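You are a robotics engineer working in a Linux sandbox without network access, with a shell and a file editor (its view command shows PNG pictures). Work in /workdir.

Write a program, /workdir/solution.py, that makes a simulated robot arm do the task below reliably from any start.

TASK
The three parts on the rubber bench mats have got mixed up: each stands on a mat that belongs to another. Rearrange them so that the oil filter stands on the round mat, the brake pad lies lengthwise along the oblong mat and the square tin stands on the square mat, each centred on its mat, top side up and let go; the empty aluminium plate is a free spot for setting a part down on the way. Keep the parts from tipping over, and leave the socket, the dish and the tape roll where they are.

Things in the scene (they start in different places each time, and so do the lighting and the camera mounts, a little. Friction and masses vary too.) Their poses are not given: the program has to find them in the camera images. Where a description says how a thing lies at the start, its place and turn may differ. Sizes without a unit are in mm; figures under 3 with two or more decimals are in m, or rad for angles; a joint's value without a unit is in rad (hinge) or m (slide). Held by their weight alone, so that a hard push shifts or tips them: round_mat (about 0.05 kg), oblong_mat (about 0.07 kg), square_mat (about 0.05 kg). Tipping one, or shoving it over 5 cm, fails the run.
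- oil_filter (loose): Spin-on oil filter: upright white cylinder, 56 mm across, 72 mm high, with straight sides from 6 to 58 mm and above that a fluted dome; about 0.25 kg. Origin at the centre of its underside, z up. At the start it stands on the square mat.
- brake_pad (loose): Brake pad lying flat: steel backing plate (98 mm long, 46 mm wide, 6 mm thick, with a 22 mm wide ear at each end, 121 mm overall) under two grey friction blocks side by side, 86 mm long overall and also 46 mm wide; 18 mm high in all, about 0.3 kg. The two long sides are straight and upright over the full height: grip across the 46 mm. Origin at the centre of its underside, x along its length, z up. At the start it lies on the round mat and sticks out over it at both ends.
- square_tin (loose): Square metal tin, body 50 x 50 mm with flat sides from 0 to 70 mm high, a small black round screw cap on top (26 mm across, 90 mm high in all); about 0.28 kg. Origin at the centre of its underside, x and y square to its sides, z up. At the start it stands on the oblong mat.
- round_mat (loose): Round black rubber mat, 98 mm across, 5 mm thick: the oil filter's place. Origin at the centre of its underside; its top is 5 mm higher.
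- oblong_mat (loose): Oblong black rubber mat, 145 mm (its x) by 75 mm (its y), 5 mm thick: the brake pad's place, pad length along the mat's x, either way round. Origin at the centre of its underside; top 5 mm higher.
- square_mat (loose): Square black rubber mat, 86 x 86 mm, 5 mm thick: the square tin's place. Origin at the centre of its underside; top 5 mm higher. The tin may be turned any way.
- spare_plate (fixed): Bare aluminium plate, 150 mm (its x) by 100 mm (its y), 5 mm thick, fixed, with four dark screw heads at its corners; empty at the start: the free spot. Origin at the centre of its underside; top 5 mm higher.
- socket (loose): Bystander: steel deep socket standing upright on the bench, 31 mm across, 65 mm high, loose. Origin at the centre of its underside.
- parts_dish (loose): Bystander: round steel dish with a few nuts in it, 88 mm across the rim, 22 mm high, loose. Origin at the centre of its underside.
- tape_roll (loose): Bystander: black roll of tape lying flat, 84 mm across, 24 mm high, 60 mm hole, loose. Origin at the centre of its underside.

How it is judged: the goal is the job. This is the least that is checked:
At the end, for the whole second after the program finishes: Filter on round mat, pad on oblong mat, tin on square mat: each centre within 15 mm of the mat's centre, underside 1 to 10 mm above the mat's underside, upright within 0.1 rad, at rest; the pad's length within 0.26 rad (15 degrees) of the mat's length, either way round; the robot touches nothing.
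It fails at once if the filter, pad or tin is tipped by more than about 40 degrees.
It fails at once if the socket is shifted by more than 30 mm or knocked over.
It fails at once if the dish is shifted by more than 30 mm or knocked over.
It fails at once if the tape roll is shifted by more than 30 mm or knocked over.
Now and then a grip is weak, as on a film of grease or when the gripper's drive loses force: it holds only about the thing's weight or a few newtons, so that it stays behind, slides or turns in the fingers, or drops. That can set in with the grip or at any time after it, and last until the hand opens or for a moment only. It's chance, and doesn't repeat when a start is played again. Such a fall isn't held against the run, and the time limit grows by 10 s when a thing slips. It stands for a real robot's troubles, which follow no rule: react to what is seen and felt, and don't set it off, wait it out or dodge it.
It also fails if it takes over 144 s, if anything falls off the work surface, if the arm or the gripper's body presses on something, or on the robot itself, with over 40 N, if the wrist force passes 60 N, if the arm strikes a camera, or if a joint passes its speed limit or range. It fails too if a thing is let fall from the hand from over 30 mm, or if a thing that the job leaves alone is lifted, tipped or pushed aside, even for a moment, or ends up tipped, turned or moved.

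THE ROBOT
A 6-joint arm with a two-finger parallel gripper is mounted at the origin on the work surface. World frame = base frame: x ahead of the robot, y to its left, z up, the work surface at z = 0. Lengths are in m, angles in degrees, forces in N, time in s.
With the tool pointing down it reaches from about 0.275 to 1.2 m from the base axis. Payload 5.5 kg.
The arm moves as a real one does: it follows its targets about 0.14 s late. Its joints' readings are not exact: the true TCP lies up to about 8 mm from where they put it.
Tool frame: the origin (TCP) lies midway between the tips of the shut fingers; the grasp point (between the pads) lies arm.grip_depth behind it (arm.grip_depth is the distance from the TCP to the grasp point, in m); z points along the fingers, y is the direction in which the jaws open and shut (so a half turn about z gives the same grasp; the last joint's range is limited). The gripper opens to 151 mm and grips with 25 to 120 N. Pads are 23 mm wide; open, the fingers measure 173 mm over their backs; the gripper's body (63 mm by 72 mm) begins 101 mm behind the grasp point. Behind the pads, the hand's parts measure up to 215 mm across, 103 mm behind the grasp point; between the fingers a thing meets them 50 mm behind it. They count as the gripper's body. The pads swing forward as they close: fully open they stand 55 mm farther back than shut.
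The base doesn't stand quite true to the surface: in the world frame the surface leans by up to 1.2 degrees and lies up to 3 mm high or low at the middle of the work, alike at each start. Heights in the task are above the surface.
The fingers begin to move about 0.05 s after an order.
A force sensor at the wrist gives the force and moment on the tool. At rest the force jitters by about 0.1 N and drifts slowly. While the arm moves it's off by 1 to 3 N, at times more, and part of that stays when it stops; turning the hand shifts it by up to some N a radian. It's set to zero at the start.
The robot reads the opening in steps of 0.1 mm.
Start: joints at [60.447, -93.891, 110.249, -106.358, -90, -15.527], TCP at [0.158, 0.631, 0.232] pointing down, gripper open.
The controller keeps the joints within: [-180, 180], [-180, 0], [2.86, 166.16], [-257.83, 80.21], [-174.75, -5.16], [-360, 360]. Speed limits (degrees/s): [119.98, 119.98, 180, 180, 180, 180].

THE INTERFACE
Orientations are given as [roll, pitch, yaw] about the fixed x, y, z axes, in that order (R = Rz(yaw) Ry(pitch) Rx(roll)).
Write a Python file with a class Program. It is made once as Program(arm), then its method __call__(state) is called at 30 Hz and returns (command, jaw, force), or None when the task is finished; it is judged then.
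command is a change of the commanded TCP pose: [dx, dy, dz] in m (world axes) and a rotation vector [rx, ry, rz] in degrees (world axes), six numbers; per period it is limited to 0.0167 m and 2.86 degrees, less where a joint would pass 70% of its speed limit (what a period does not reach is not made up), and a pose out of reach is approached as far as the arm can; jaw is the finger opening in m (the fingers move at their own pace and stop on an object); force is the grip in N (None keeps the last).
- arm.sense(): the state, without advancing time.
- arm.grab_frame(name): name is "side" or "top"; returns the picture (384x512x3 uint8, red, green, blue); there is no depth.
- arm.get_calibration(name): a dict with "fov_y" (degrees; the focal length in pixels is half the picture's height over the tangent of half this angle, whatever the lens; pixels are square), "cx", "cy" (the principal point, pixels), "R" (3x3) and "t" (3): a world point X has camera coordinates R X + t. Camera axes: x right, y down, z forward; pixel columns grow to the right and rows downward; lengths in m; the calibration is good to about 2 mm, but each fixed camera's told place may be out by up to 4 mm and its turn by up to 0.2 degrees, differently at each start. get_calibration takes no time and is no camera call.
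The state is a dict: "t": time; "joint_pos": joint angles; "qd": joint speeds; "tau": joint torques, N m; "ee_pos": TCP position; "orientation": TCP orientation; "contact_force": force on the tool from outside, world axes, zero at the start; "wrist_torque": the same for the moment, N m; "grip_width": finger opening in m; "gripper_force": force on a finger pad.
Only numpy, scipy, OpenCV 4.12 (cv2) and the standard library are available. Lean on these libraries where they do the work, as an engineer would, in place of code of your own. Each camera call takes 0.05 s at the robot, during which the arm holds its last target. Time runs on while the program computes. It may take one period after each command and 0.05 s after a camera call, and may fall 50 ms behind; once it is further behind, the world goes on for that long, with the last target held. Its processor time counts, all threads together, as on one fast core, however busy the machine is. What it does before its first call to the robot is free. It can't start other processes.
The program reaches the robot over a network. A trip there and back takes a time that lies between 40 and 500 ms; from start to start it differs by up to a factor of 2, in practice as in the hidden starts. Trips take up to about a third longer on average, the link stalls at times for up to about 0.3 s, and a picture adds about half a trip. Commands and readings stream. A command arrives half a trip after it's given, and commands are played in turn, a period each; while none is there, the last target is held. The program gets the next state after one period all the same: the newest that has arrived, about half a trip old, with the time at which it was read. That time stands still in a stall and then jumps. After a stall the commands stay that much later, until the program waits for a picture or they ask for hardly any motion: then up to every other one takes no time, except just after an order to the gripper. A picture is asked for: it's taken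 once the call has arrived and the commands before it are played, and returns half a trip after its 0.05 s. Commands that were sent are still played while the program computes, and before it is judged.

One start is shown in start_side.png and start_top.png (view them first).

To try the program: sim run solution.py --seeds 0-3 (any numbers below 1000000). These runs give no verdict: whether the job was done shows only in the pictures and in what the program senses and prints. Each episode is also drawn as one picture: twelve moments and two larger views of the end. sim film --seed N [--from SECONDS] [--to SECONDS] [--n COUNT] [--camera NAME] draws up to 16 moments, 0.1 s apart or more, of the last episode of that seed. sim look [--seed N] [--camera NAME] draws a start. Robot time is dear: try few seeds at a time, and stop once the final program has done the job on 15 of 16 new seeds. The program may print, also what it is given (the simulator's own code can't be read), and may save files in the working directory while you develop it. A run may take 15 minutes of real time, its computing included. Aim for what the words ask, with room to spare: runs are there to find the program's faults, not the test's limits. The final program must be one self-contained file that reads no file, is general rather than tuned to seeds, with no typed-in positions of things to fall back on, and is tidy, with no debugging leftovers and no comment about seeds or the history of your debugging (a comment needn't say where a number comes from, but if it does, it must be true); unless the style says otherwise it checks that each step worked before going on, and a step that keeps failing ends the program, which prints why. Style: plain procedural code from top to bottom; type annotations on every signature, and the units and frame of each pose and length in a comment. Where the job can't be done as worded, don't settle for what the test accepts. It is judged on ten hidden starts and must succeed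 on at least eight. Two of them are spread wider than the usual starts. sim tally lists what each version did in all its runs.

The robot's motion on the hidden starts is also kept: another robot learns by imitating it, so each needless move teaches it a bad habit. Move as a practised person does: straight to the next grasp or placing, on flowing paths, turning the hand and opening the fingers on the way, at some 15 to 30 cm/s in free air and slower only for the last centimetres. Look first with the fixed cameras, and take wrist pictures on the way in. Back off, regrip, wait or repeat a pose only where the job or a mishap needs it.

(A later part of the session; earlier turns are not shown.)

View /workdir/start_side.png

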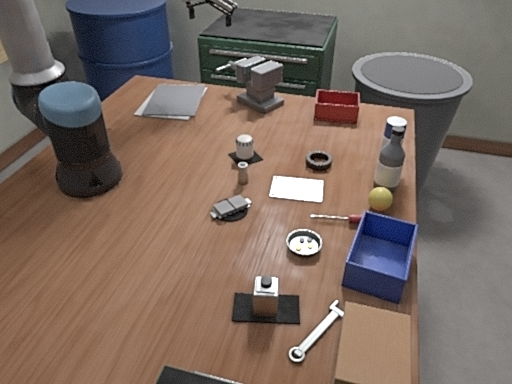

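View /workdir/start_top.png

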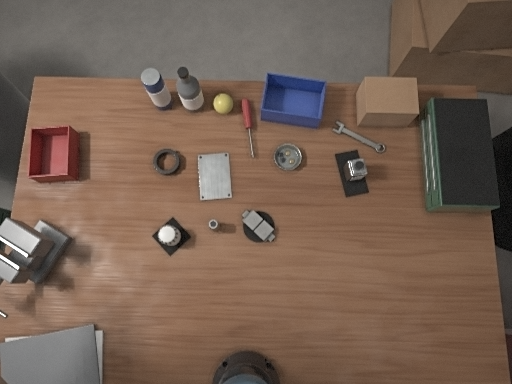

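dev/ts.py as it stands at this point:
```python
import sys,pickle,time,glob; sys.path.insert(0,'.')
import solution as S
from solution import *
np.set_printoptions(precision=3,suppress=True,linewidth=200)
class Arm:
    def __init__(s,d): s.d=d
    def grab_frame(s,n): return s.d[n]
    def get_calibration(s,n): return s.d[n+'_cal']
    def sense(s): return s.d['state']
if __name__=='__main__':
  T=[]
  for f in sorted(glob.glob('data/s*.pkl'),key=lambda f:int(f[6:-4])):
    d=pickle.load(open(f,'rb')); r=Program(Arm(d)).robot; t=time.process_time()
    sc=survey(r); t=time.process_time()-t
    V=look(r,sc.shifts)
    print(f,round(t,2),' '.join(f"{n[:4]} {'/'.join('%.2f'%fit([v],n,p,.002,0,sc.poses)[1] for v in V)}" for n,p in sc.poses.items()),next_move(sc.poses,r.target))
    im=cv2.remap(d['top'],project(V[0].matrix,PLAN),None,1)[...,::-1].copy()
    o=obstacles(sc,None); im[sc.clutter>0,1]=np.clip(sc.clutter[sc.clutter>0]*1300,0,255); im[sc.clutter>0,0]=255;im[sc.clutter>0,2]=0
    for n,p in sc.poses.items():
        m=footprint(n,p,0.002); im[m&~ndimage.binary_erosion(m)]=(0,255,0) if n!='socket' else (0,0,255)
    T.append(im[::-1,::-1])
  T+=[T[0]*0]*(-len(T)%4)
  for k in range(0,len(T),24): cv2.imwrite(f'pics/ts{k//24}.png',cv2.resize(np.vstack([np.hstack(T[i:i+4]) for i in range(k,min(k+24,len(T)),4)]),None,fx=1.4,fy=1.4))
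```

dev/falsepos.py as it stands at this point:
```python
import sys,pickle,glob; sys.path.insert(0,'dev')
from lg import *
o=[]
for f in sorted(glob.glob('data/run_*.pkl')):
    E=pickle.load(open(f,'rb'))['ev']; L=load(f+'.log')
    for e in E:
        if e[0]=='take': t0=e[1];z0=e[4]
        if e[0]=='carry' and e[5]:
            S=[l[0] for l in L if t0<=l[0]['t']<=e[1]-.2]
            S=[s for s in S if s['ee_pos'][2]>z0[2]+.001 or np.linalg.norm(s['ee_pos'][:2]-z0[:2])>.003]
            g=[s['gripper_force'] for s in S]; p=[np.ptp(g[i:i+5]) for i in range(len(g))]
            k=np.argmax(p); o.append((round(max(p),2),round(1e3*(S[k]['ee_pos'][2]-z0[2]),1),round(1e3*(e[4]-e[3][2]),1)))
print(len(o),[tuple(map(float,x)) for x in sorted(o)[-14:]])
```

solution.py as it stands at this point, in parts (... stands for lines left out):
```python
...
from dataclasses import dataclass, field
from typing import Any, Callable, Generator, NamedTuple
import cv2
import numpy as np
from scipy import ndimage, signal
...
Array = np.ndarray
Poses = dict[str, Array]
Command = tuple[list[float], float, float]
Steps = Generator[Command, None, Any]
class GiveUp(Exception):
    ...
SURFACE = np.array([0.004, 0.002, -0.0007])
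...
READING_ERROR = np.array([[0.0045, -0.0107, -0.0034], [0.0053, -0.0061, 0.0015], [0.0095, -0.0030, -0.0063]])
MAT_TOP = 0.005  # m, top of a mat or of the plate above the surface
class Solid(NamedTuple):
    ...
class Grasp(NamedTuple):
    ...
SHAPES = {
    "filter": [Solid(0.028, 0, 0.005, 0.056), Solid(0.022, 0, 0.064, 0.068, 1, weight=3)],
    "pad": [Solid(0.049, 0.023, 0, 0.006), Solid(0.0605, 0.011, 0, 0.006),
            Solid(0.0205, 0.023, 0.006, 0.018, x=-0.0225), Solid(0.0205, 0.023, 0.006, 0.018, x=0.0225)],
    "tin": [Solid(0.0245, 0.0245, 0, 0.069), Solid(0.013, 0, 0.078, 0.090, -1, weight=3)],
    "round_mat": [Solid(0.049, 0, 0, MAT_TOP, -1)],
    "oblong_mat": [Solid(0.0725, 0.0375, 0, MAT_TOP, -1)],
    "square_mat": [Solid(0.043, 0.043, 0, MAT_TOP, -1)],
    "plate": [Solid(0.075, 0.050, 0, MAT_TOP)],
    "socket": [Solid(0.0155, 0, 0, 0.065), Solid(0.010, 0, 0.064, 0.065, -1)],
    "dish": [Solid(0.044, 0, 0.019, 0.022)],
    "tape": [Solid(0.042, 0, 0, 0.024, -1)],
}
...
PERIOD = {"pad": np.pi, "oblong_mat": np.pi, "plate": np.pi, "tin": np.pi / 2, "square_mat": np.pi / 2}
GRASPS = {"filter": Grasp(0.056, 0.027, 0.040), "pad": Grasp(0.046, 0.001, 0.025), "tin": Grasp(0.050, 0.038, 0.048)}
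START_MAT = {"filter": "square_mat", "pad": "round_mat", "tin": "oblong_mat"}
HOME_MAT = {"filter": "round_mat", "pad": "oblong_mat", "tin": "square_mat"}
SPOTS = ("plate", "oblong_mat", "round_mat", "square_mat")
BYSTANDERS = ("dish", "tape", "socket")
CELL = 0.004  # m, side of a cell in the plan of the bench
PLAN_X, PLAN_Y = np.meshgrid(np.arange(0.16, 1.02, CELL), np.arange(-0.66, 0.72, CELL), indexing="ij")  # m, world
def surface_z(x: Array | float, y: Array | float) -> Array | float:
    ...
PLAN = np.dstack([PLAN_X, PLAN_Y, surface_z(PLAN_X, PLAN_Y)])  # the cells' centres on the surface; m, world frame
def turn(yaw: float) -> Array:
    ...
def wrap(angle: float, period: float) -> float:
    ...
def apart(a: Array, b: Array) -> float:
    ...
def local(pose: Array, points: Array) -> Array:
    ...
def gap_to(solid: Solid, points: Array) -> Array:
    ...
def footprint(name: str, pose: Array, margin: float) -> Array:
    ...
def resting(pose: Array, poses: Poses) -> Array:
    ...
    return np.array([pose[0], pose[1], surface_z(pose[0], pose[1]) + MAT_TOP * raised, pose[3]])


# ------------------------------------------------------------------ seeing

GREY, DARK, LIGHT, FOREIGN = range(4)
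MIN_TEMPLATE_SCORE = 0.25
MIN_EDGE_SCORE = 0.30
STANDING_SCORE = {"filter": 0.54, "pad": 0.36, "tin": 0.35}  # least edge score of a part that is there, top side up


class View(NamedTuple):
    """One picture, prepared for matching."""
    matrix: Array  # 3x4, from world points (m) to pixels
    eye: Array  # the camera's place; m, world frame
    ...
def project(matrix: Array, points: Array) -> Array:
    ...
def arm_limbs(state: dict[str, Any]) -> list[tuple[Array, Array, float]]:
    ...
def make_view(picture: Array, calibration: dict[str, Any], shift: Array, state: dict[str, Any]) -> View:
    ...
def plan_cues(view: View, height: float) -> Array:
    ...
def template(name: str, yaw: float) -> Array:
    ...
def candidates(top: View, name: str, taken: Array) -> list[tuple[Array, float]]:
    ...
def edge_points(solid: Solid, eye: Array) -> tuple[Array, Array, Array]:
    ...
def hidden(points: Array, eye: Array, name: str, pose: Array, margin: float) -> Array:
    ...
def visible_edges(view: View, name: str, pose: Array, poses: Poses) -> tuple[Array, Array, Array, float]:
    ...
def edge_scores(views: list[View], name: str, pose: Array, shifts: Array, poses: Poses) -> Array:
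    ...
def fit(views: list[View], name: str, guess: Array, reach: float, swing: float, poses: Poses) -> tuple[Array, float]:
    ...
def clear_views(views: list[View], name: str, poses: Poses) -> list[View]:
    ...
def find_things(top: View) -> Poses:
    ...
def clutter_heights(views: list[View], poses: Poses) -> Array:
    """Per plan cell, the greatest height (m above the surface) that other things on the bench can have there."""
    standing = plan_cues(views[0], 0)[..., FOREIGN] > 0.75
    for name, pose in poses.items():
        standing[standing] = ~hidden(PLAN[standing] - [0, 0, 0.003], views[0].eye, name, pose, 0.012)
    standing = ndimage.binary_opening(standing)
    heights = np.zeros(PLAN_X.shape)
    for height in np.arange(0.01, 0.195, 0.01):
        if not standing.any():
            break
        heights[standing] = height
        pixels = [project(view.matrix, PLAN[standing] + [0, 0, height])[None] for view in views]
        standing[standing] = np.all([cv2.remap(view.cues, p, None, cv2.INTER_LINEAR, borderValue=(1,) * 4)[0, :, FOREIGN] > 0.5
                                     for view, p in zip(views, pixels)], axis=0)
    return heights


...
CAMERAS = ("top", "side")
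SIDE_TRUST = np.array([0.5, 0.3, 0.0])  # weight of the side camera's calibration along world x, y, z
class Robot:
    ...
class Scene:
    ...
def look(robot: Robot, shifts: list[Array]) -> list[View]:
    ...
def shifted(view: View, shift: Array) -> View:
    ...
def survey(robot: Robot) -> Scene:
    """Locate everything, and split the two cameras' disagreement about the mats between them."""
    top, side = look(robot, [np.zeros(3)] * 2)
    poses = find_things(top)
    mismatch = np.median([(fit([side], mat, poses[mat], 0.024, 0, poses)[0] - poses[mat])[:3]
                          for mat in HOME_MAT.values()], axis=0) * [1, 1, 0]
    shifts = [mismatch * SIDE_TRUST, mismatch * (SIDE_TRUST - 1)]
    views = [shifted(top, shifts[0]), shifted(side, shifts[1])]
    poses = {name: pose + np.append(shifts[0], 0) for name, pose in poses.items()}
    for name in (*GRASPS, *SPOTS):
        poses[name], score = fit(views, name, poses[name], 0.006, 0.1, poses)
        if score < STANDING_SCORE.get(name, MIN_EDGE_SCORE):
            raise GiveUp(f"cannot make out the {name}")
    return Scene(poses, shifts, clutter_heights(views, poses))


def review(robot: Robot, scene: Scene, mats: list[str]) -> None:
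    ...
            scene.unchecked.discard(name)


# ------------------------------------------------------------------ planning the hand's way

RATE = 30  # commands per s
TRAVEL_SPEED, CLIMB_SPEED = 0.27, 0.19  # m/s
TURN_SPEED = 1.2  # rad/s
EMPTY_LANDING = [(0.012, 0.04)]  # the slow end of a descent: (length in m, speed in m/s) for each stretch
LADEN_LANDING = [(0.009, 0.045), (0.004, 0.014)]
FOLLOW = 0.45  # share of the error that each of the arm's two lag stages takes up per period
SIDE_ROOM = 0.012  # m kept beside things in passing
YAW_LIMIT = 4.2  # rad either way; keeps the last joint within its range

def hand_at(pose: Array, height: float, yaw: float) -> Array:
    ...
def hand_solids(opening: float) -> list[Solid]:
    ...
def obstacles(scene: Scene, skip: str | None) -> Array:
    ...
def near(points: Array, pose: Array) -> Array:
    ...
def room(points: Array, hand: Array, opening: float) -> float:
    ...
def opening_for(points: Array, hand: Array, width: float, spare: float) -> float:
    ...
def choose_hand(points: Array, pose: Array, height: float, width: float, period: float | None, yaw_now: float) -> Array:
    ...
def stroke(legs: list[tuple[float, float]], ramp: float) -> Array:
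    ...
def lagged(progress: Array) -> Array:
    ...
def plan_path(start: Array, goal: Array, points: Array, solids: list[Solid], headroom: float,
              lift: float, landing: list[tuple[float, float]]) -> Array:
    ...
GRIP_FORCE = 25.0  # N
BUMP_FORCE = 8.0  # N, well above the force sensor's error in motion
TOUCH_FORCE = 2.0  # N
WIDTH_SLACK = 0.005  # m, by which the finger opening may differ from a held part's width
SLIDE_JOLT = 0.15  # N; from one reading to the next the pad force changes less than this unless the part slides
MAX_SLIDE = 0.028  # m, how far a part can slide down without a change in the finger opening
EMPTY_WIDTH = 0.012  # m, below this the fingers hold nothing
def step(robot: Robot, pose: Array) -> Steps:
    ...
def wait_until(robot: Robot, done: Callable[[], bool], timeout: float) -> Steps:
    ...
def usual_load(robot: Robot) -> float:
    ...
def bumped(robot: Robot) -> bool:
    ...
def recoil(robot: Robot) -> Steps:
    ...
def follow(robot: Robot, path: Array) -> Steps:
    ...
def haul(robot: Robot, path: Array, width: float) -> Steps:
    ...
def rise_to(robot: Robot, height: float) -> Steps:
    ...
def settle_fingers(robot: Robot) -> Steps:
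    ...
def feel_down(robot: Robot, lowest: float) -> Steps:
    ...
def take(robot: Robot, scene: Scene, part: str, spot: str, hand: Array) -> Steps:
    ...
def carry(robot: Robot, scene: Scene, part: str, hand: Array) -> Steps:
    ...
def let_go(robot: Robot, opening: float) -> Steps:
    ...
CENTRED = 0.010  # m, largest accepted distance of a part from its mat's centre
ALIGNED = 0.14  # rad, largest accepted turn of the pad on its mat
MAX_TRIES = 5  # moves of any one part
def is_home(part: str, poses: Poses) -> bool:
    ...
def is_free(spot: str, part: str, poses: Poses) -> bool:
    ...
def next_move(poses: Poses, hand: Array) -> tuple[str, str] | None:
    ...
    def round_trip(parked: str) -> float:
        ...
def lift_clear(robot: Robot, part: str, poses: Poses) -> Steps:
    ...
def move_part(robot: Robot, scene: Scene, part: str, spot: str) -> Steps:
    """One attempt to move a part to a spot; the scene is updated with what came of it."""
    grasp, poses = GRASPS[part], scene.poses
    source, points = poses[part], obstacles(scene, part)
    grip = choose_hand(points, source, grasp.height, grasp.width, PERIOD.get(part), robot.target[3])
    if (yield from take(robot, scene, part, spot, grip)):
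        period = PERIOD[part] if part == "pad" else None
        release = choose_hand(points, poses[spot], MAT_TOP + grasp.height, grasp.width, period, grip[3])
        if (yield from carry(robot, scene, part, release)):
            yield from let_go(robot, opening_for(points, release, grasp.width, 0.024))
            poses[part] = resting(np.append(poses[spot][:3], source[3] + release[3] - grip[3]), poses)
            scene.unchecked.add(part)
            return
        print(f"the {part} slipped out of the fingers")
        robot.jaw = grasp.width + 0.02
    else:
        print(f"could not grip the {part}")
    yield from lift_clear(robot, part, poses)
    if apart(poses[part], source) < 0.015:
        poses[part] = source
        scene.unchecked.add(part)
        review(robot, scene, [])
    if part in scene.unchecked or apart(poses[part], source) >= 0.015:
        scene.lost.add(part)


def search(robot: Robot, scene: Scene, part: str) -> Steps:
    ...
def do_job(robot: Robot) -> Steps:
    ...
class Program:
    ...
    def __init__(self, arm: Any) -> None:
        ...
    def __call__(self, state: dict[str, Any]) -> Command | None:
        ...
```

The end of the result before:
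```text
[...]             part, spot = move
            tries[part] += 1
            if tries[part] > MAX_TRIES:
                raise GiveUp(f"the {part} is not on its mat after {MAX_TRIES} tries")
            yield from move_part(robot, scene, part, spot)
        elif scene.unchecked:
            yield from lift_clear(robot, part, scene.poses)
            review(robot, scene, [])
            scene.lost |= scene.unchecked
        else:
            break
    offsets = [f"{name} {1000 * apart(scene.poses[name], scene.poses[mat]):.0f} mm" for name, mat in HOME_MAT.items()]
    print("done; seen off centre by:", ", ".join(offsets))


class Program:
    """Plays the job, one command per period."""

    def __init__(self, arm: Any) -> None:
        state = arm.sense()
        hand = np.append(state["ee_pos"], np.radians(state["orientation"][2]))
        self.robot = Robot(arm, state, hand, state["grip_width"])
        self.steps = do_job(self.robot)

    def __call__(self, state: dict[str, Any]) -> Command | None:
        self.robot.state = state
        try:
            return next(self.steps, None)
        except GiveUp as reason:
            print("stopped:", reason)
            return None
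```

```bash
cd /workdir; python3 - <<'E'
s=open('/workdir/solution.py').read()
def rep(a,b):
    global s
    assert a in s,a
    s=s.replace(a,b)
rep("""        if score < STANDING_SCORE.get(name, MIN_EDGE_SCORE):
            raise""","""        if name in GRASPS and score < STANDING_SCORE[name]:
            raise""")
rep("MIN_EDGE_SCORE = 0.30\n","MAT_SCORE = 0.30  # least edge score of a mat that is there\n")
rep("MIN_EDGE_SCORE","MAT_SCORE")
rep("TURN_SPEED = 1.2","TURN_SPEED = 1.05")
rep("""        pixels = [project(view.matrix, PLAN[standing] + [0, 0, height])[None] for view in views]
        standing[standing] = np.all([cv2.remap(view.cues, p, None, cv2.INTER_LINEAR, borderValue=(1,) * 4)[0, :, FOREIGN] > 0.5
                                     for view, p in zip(views, pixels)], axis=0)
""","""        points = PLAN[standing][None] + [0, 0, height]
        cues = [cv2.remap(view.cues, project(view.matrix, points), None, cv2.INTER_LINEAR, borderValue=(1,) * 4)
                for view in views]
        standing[standing] = np.min(cues, axis=0)[0, :, FOREIGN] > 0.5
""")
rep('''    """Per plan cell, the greatest height (m above the surface) that other things on the bench can have there."""''','''    """Per plan cell, the height (m above the surface) up to which both cameras see something other than wood."""''')
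rep('''        print(f"the {part} slipped out of the fingers")
        robot.jaw = grasp.width + 0.02
    else:
        print(f"could not grip the {part}")
    yield from lift_clear(robot, part, poses)
    if apart(poses[part], source) < 0.015:
        poses[part] = source
        scene.unchecked.add(part)
        review(robot, scene, [])
    if part in scene.unchecked or apart(poses[part], source) >= 0.015:
''','''        print(f"the {part} slipped out of the fingers")
        robot.jaw = grasp.width + 0.02
    else:
        print(f"could not grip the {part}")
    yield from lift_clear(robot, part, poses)
    scene.unchecked.add(part)
    if apart(poses[part], source) < 0.015:  # it stayed behind: one look from here may do
        poses[part] = source
        review(robot, scene, [])
    if part in scene.unchecked:
''')
open('/workdir/solution.py','w').write(s)
E
awk 'length>120{print FILENAME": "FNR}' solution.py; python3 dev/ts.py | wc -l; sim run solution.py --seeds 200-207
```

```text
60
seed 200: ran (34.79 s, 1.05 s of it while the program computed)
  peaks (forces smoothed over 0.04 s; joint_speed as a share of its limit): {'wrist_N': 22.77, 'joint_speed': 0.26}
  printed:
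    done; seen off centre by: filter 0 mm, pad 3 mm, tin 4 mm
seed 201: ran (30.08 s, 1.04 s of it while the program computed)
  peaks (forces smoothed over 0.04 s; joint_speed as a share of its limit): {'wrist_N': 28.52, 'joint_speed': 0.47}
  printed:
    done; seen off centre by: filter 2 mm, pad 2 mm, tin 3 mm
seed 202: ran (28.23 s, 1.07 s of it while the program computed)
  peaks (forces smoothed over 0.04 s; joint_speed as a share of its limit): {'wrist_N': 25.73, 'joint_speed': 0.28}
  printed:
    done; seen off centre by: filter 4 mm, pad 4 mm, tin 1 mm
seed 203: ran (27.92 s, 1.02 s of it while the program computed)
  peaks (forces smoothed over 0.04 s; joint_speed as a share of its limit): {'wrist_N': 29.76, 'joint_speed': 0.46}
  printed:
    done; seen off centre by: filter 5 mm, pad 4 mm, tin 0 mm
seed 204: ran (36.24 s, 1.07 s of it while the program computed)
  peaks (forces smoothed over 0.04 s; joint_speed as a share of its limit): {'wrist_N': 36.23, 'joint_speed': 0.3}
  printed:
    done; seen off centre by: filter 5 mm, pad 1 mm, tin 2 mm
seed 205: ran (29.96 s, 1.13 s of it while the program computed)
  peaks (forces smoothed over 0.04 s; joint_speed as a share of its limit): {'wrist_N': 32.21, 'joint_speed': 0.27}
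  printed:
    done; seen off centre by: filter 3 mm, pad 4 mm, tin 4 mm
seed 206: ran (27.59 s, 1.01 s of it while the program computed)
  peaks (forces smoothed over 0.04 s; joint_speed as a share of its limit): {'wrist_N': 29.66, 'joint_speed': 0.3}
  printed:
    done; seen off centre by: filter 1 mm, pad 1 mm, tin 1 mm
seed 207: ran (26.82 s, 1.13 s of it while the program computed)
  peaks (forces smoothed over 0.04 s; joint_speed as a share of its limit): {'wrist_N': 28.26, 'joint_speed': 0.28}
  printed:
    done; seen off centre by: filter 1 mm, pad 1 mm, tin 1 mm
seed 200 drawn, picture: /workdir/pics/film_95_200.png
seed 201 drawn, picture: /workdir/pics/film_95_201.png
seed 202 drawn, picture: /workdir/pics/film_95_202.png
seed 203 drawn, picture: /workdir/pics/film_95_203.png
seed 204 drawn, picture: /workdir/pics/film_95_204.png
seed 205 drawn, picture: /workdir/pics/film_95_205.png
seed 206 drawn, picture: /workdir/pics/film_95_206.png
seed 207 drawn, picture: /workdir/pics/film_95_207.png
8 run
```

```bash
cd /workdir; sim run solution.py --seeds 208-215 | grep -v drawn; python3 - <<'E'
import cv2,glob,numpy as np
F=[glob.glob(f'pics/film_*_{s}.png')[-1] for s in range(200,216)]
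I=[cv2.imread(f) for f in F]
for k in range(2):
    T=[np.hstack([cv2.resize(i[775:1015,80:480],None,fx=1.25,fy=1.25),cv2.resize(i[800:1075,770:1110],(372,300))]) for i in I[k*8:k*8+8]]
    cv2.imwrite(f'pics/end{k}.png',np.vstack([np.hstack(T[j:j+2]) for j in range(0,8,2)]))
E
```

View /workdir/pics/end0.png

View /workdir/pics/end1.png

```text
seed 208: ran (35.45 s, 1.04 s of it while the program computed)
  peaks (forces smoothed over 0.04 s; joint_speed as a share of its limit): {'wrist_N': 28.69, 'joint_speed': 0.46}
  printed:
    the pad slipped out of the fingers
    the filter slipped out of the fingers
    done; seen off centre by: filter 2 mm, pad 5 mm, tin 6 mm
seed 209: ran (30.19 s, 1.07 s of it while the program computed)
  peaks (forces smoothed over 0.04 s; joint_speed as a share of its limit): {'wrist_N': 41.07, 'joint_speed': 0.29}
  printed:
    the pad slipped out of the fingers
    done; seen off centre by: filter 4 mm, pad 2 mm, tin 3 mm
seed 210: ran (29.47 s, 1.25 s of it while the program computed)
  peaks (forces smoothed over 0.04 s; joint_speed as a share of its limit): {'wrist_N': 28.56, 'joint_speed': 0.35}
  printed:
    done; seen off centre by: filter 5 mm, pad 3 mm, tin 5 mm
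seed 211: ran (32.86 s, 1.14 s of it while the program computed)
  peaks (forces smoothed over 0.04 s; joint_speed as a share of its limit): {'wrist_N': 30.37, 'joint_speed': 0.33}
  printed:
    the tin slipped out of the fingers
    done; seen off centre by: filter 4 mm, pad 4 mm, tin 4 mm
seed 212: ran (30.12 s, 1.18 s of it while the program computed)
  peaks (forces smoothed over 0.04 s; joint_speed as a share of its limit): {'wrist_N': 27.78, 'joint_speed': 0.4}
  printed:
    done; seen off centre by: filter 2 mm, pad 5 mm, tin 1 mm
seed 213: ran (27.77 s, 1.18 s of it while the program computed)
  peaks (forces smoothed over 0.04 s; joint_speed as a share of its limit): {'wrist_N': 33.33, 'joint_speed': 0.36}
  printed:
    done; seen off centre by: filter 4 mm, pad 5 mm, tin 2 mm
seed 214: ran (29.62 s, 1.03 s of it while the program computed)
  peaks (forces smoothed over 0.04 s; joint_speed as a share of its limit): {'wrist_N': 36.16, 'joint_speed': 0.5}
  printed:
    done; seen off centre by: filter 1 mm, pad 1 mm, tin 0 mm
seed 215: ran (31.14 s, 1.17 s of it while the program computed)
  peaks (forces smoothed over 0.04 s; joint_speed as a share of its limit): {'wrist_N': 23.57, 'joint_speed': 0.35}
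  printed:
    done; seen off centre by: filter 3 mm, pad 2 mm, tin 2 mm
8 run
```

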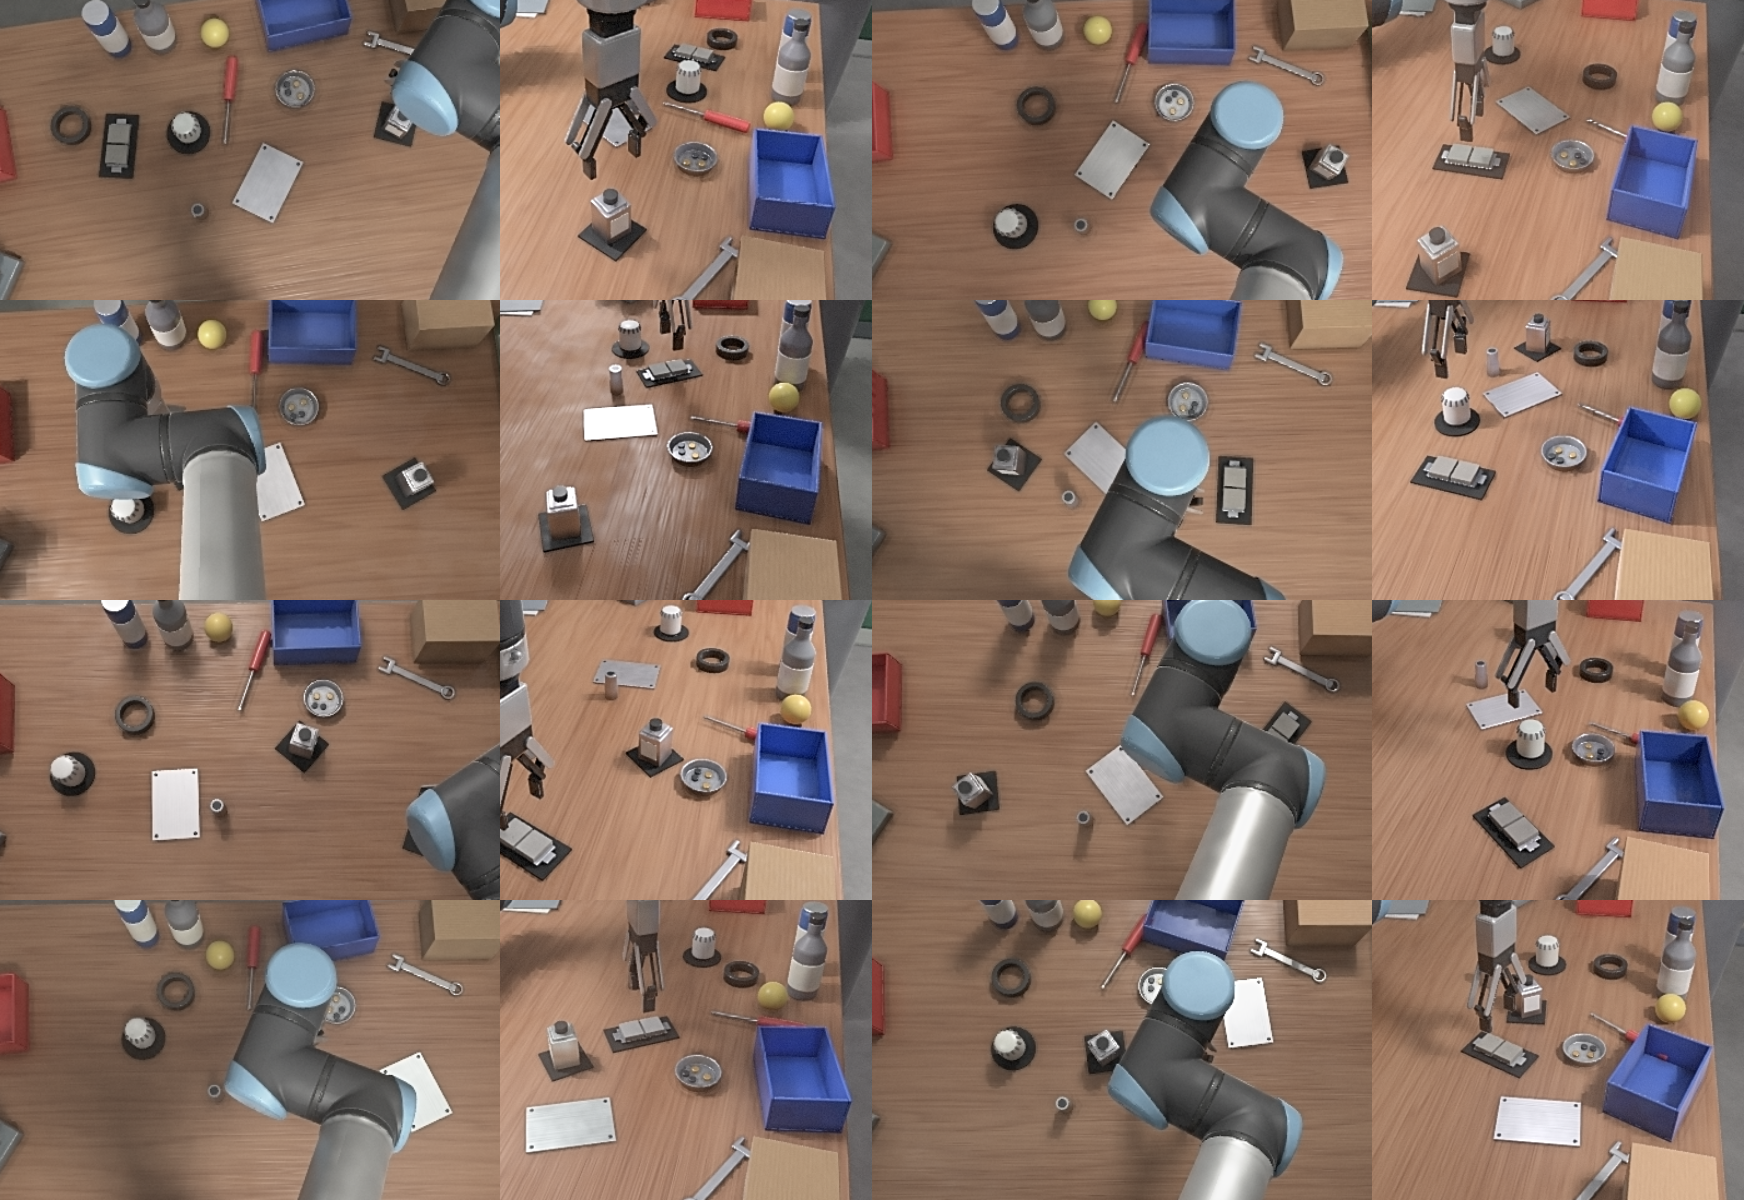

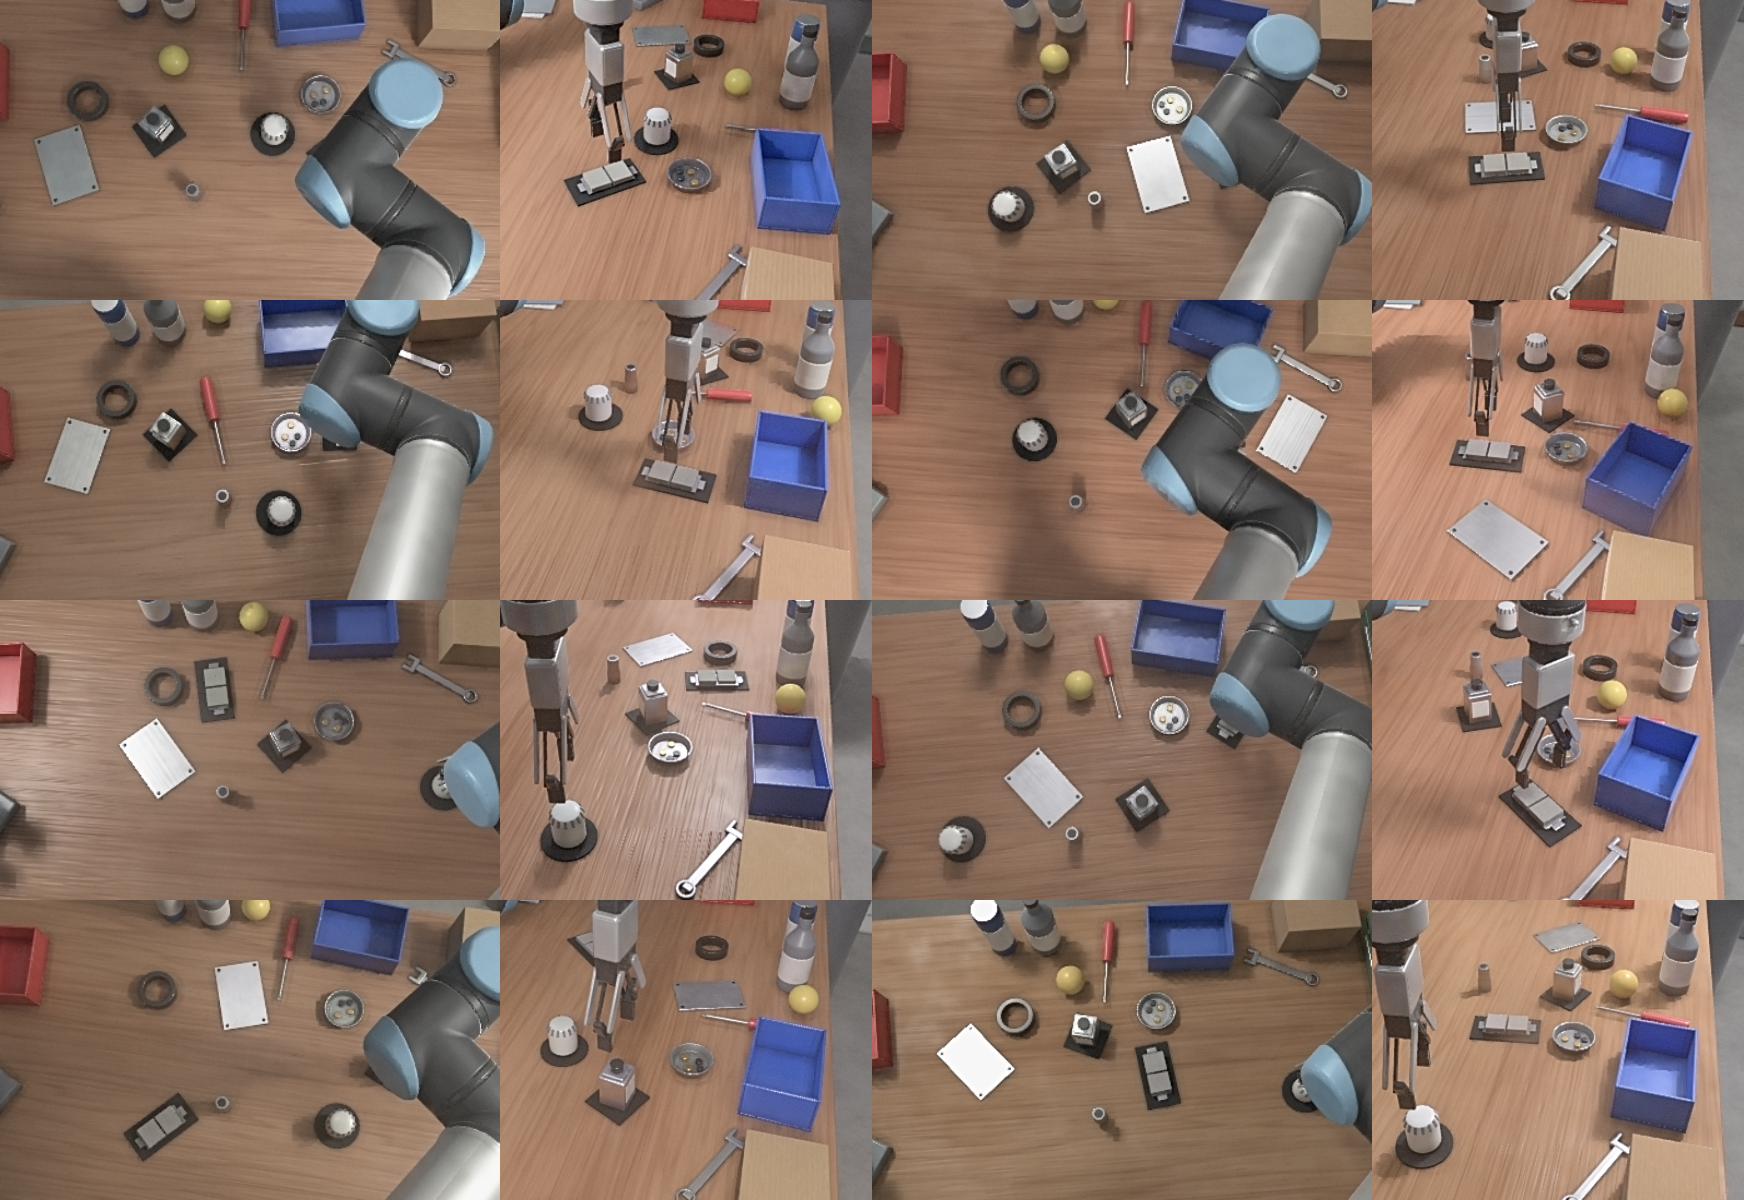

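```bash
cd /workdir; cat > dev/by.py <<'E'
import sys,pickle,glob; sys.path.insert(0,'.')
from solution import *
W={}
for f in sorted(glob.glob('data/run_*.pkl')):
    L=pickle.load(open(f,'rb')); P0,sh=L['scene']; lk=L['looks']; ev=[e for e in L['ev'] if e[0]=='review']
    V=lambda k,j:make_view(lk[k+j][1],lk[k+j][2],sh[j],lk[k+1][3])
    for n in BYSTANDERS:
        for k,j in[(k,j) for k in(len(lk)-2,len(lk)-4) for j in(0,1)]:
            a,b=V(0,j),V(k,j)
            if visible_edges(b,n,P0[n],ev[-1][3])[3]>.95:
                u=tuple(map(float,project(a.matrix,P0[n][:3]+[0,0,.02])));c=lambda i,s:cv2.getRectSubPix(lk[i+j][1],(s,s),u)
                w=15 if n=='socket' else 31
                m=cv2.matchTemplate(c(k,w+8),c(0,w),cv2.TM_CCOEFF_NORMED); W.setdefault(n,[]).append((np.subtract(cv2.minMaxLoc(m)[3],4).tolist(),round(float(m.max()),2))); break
    W.setdefault('mats mm',[]).append(round(max(1e3*apart(P0[m],ev[-1][3][m]) for m in HOME_MAT.values()),1))
for k,v in W.items(): print(k,v)
E
python3 dev/by.py; sim tally | tail -12; grep -n -i "seed\|debug\|open(" solution.py
```

```text
dish [([0, 0], 0.94), ([0, 0], 0.99), ([0, 0], 0.98), ([0, 0], 0.94), ([0, 0], 1.0), ([0, 0], 1.0)]
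tape [([0, 0], 0.99), ([0, 0], 0.99), ([0, 0], 0.99), ([0, 0], 0.84), ([0, 0], 1.0), ([0, 0], 1.0)]
socket [([0, 0], 0.96), ([0, 0], 0.98), ([0, 0], 0.96), ([0, 0], 0.97), ([0, 0], 0.8), ([0, 0], 1.0)]
mats mm [0.9, 1.4, 1.4, 0.8, 1.6, 0.4]
version 1, dev/capture.py: 2 runs, on seeds 0-1; peak wrist force 0 N, highest fall 0 mm, largest shift of a thing to be left alone 0 mm
version 2, dev/capture.py: 22 runs, on seeds 2-23; peak wrist force 0 N, highest fall 0 mm, largest shift of a thing to be left alone 0 mm
version 3, dev/probe.py: 1 runs, on seeds 3; peak wrist force 61 N, highest fall 0 mm, largest shift of a thing to be left alone 0 mm
version 4, dev/probe.py: 1 runs, on seeds 3; peak wrist force 36 N, highest fall 0 mm, largest shift of a thing to be left alone 0 mm
version 5, dev/probe.py: 2 runs, on seeds 0-1; peak wrist force 25 N, highest fall 0 mm, largest shift of a thing to be left alone 0 mm
version 6, dev/logged.py: 2 runs, on seeds 0-1; peak wrist force 30 N, highest fall 0 mm, largest shift of a thing to be left alone 0 mm
version 7, dev/logged.py: 2 runs, on seeds 2-3; peak wrist force 57 N, highest fall 0 mm, largest shift of a thing to be left alone 0 mm
version 8, dev/logged.py: 10 runs, on seeds 4-13; peak wrist force 57 N, highest fall 0 mm, largest shift of a thing to be left alone 0 mm
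version 9, dev/logged.py: 3 runs, on seeds 14-16; peak wrist force 58 N, highest fall 2 mm, largest shift of a thing to be left alone 0 mm
version 10, dev/capture.py: 36 runs, on seeds 100-135; peak wrist force 0 N, highest fall 0 mm, largest shift of a thing to be left alone 0 mm
version 11, dev/logged.py: 6 runs, on seeds 110-115; peak wrist force 36 N, highest fall 0 mm, largest shift of a thing to be left alone 0 mm
version 12, solution.py as it stands: 16 runs, on seeds 200-215; peak wrist force 41 N, highest fall 0 mm, largest shift of a thing to be left alone 0 mm
```

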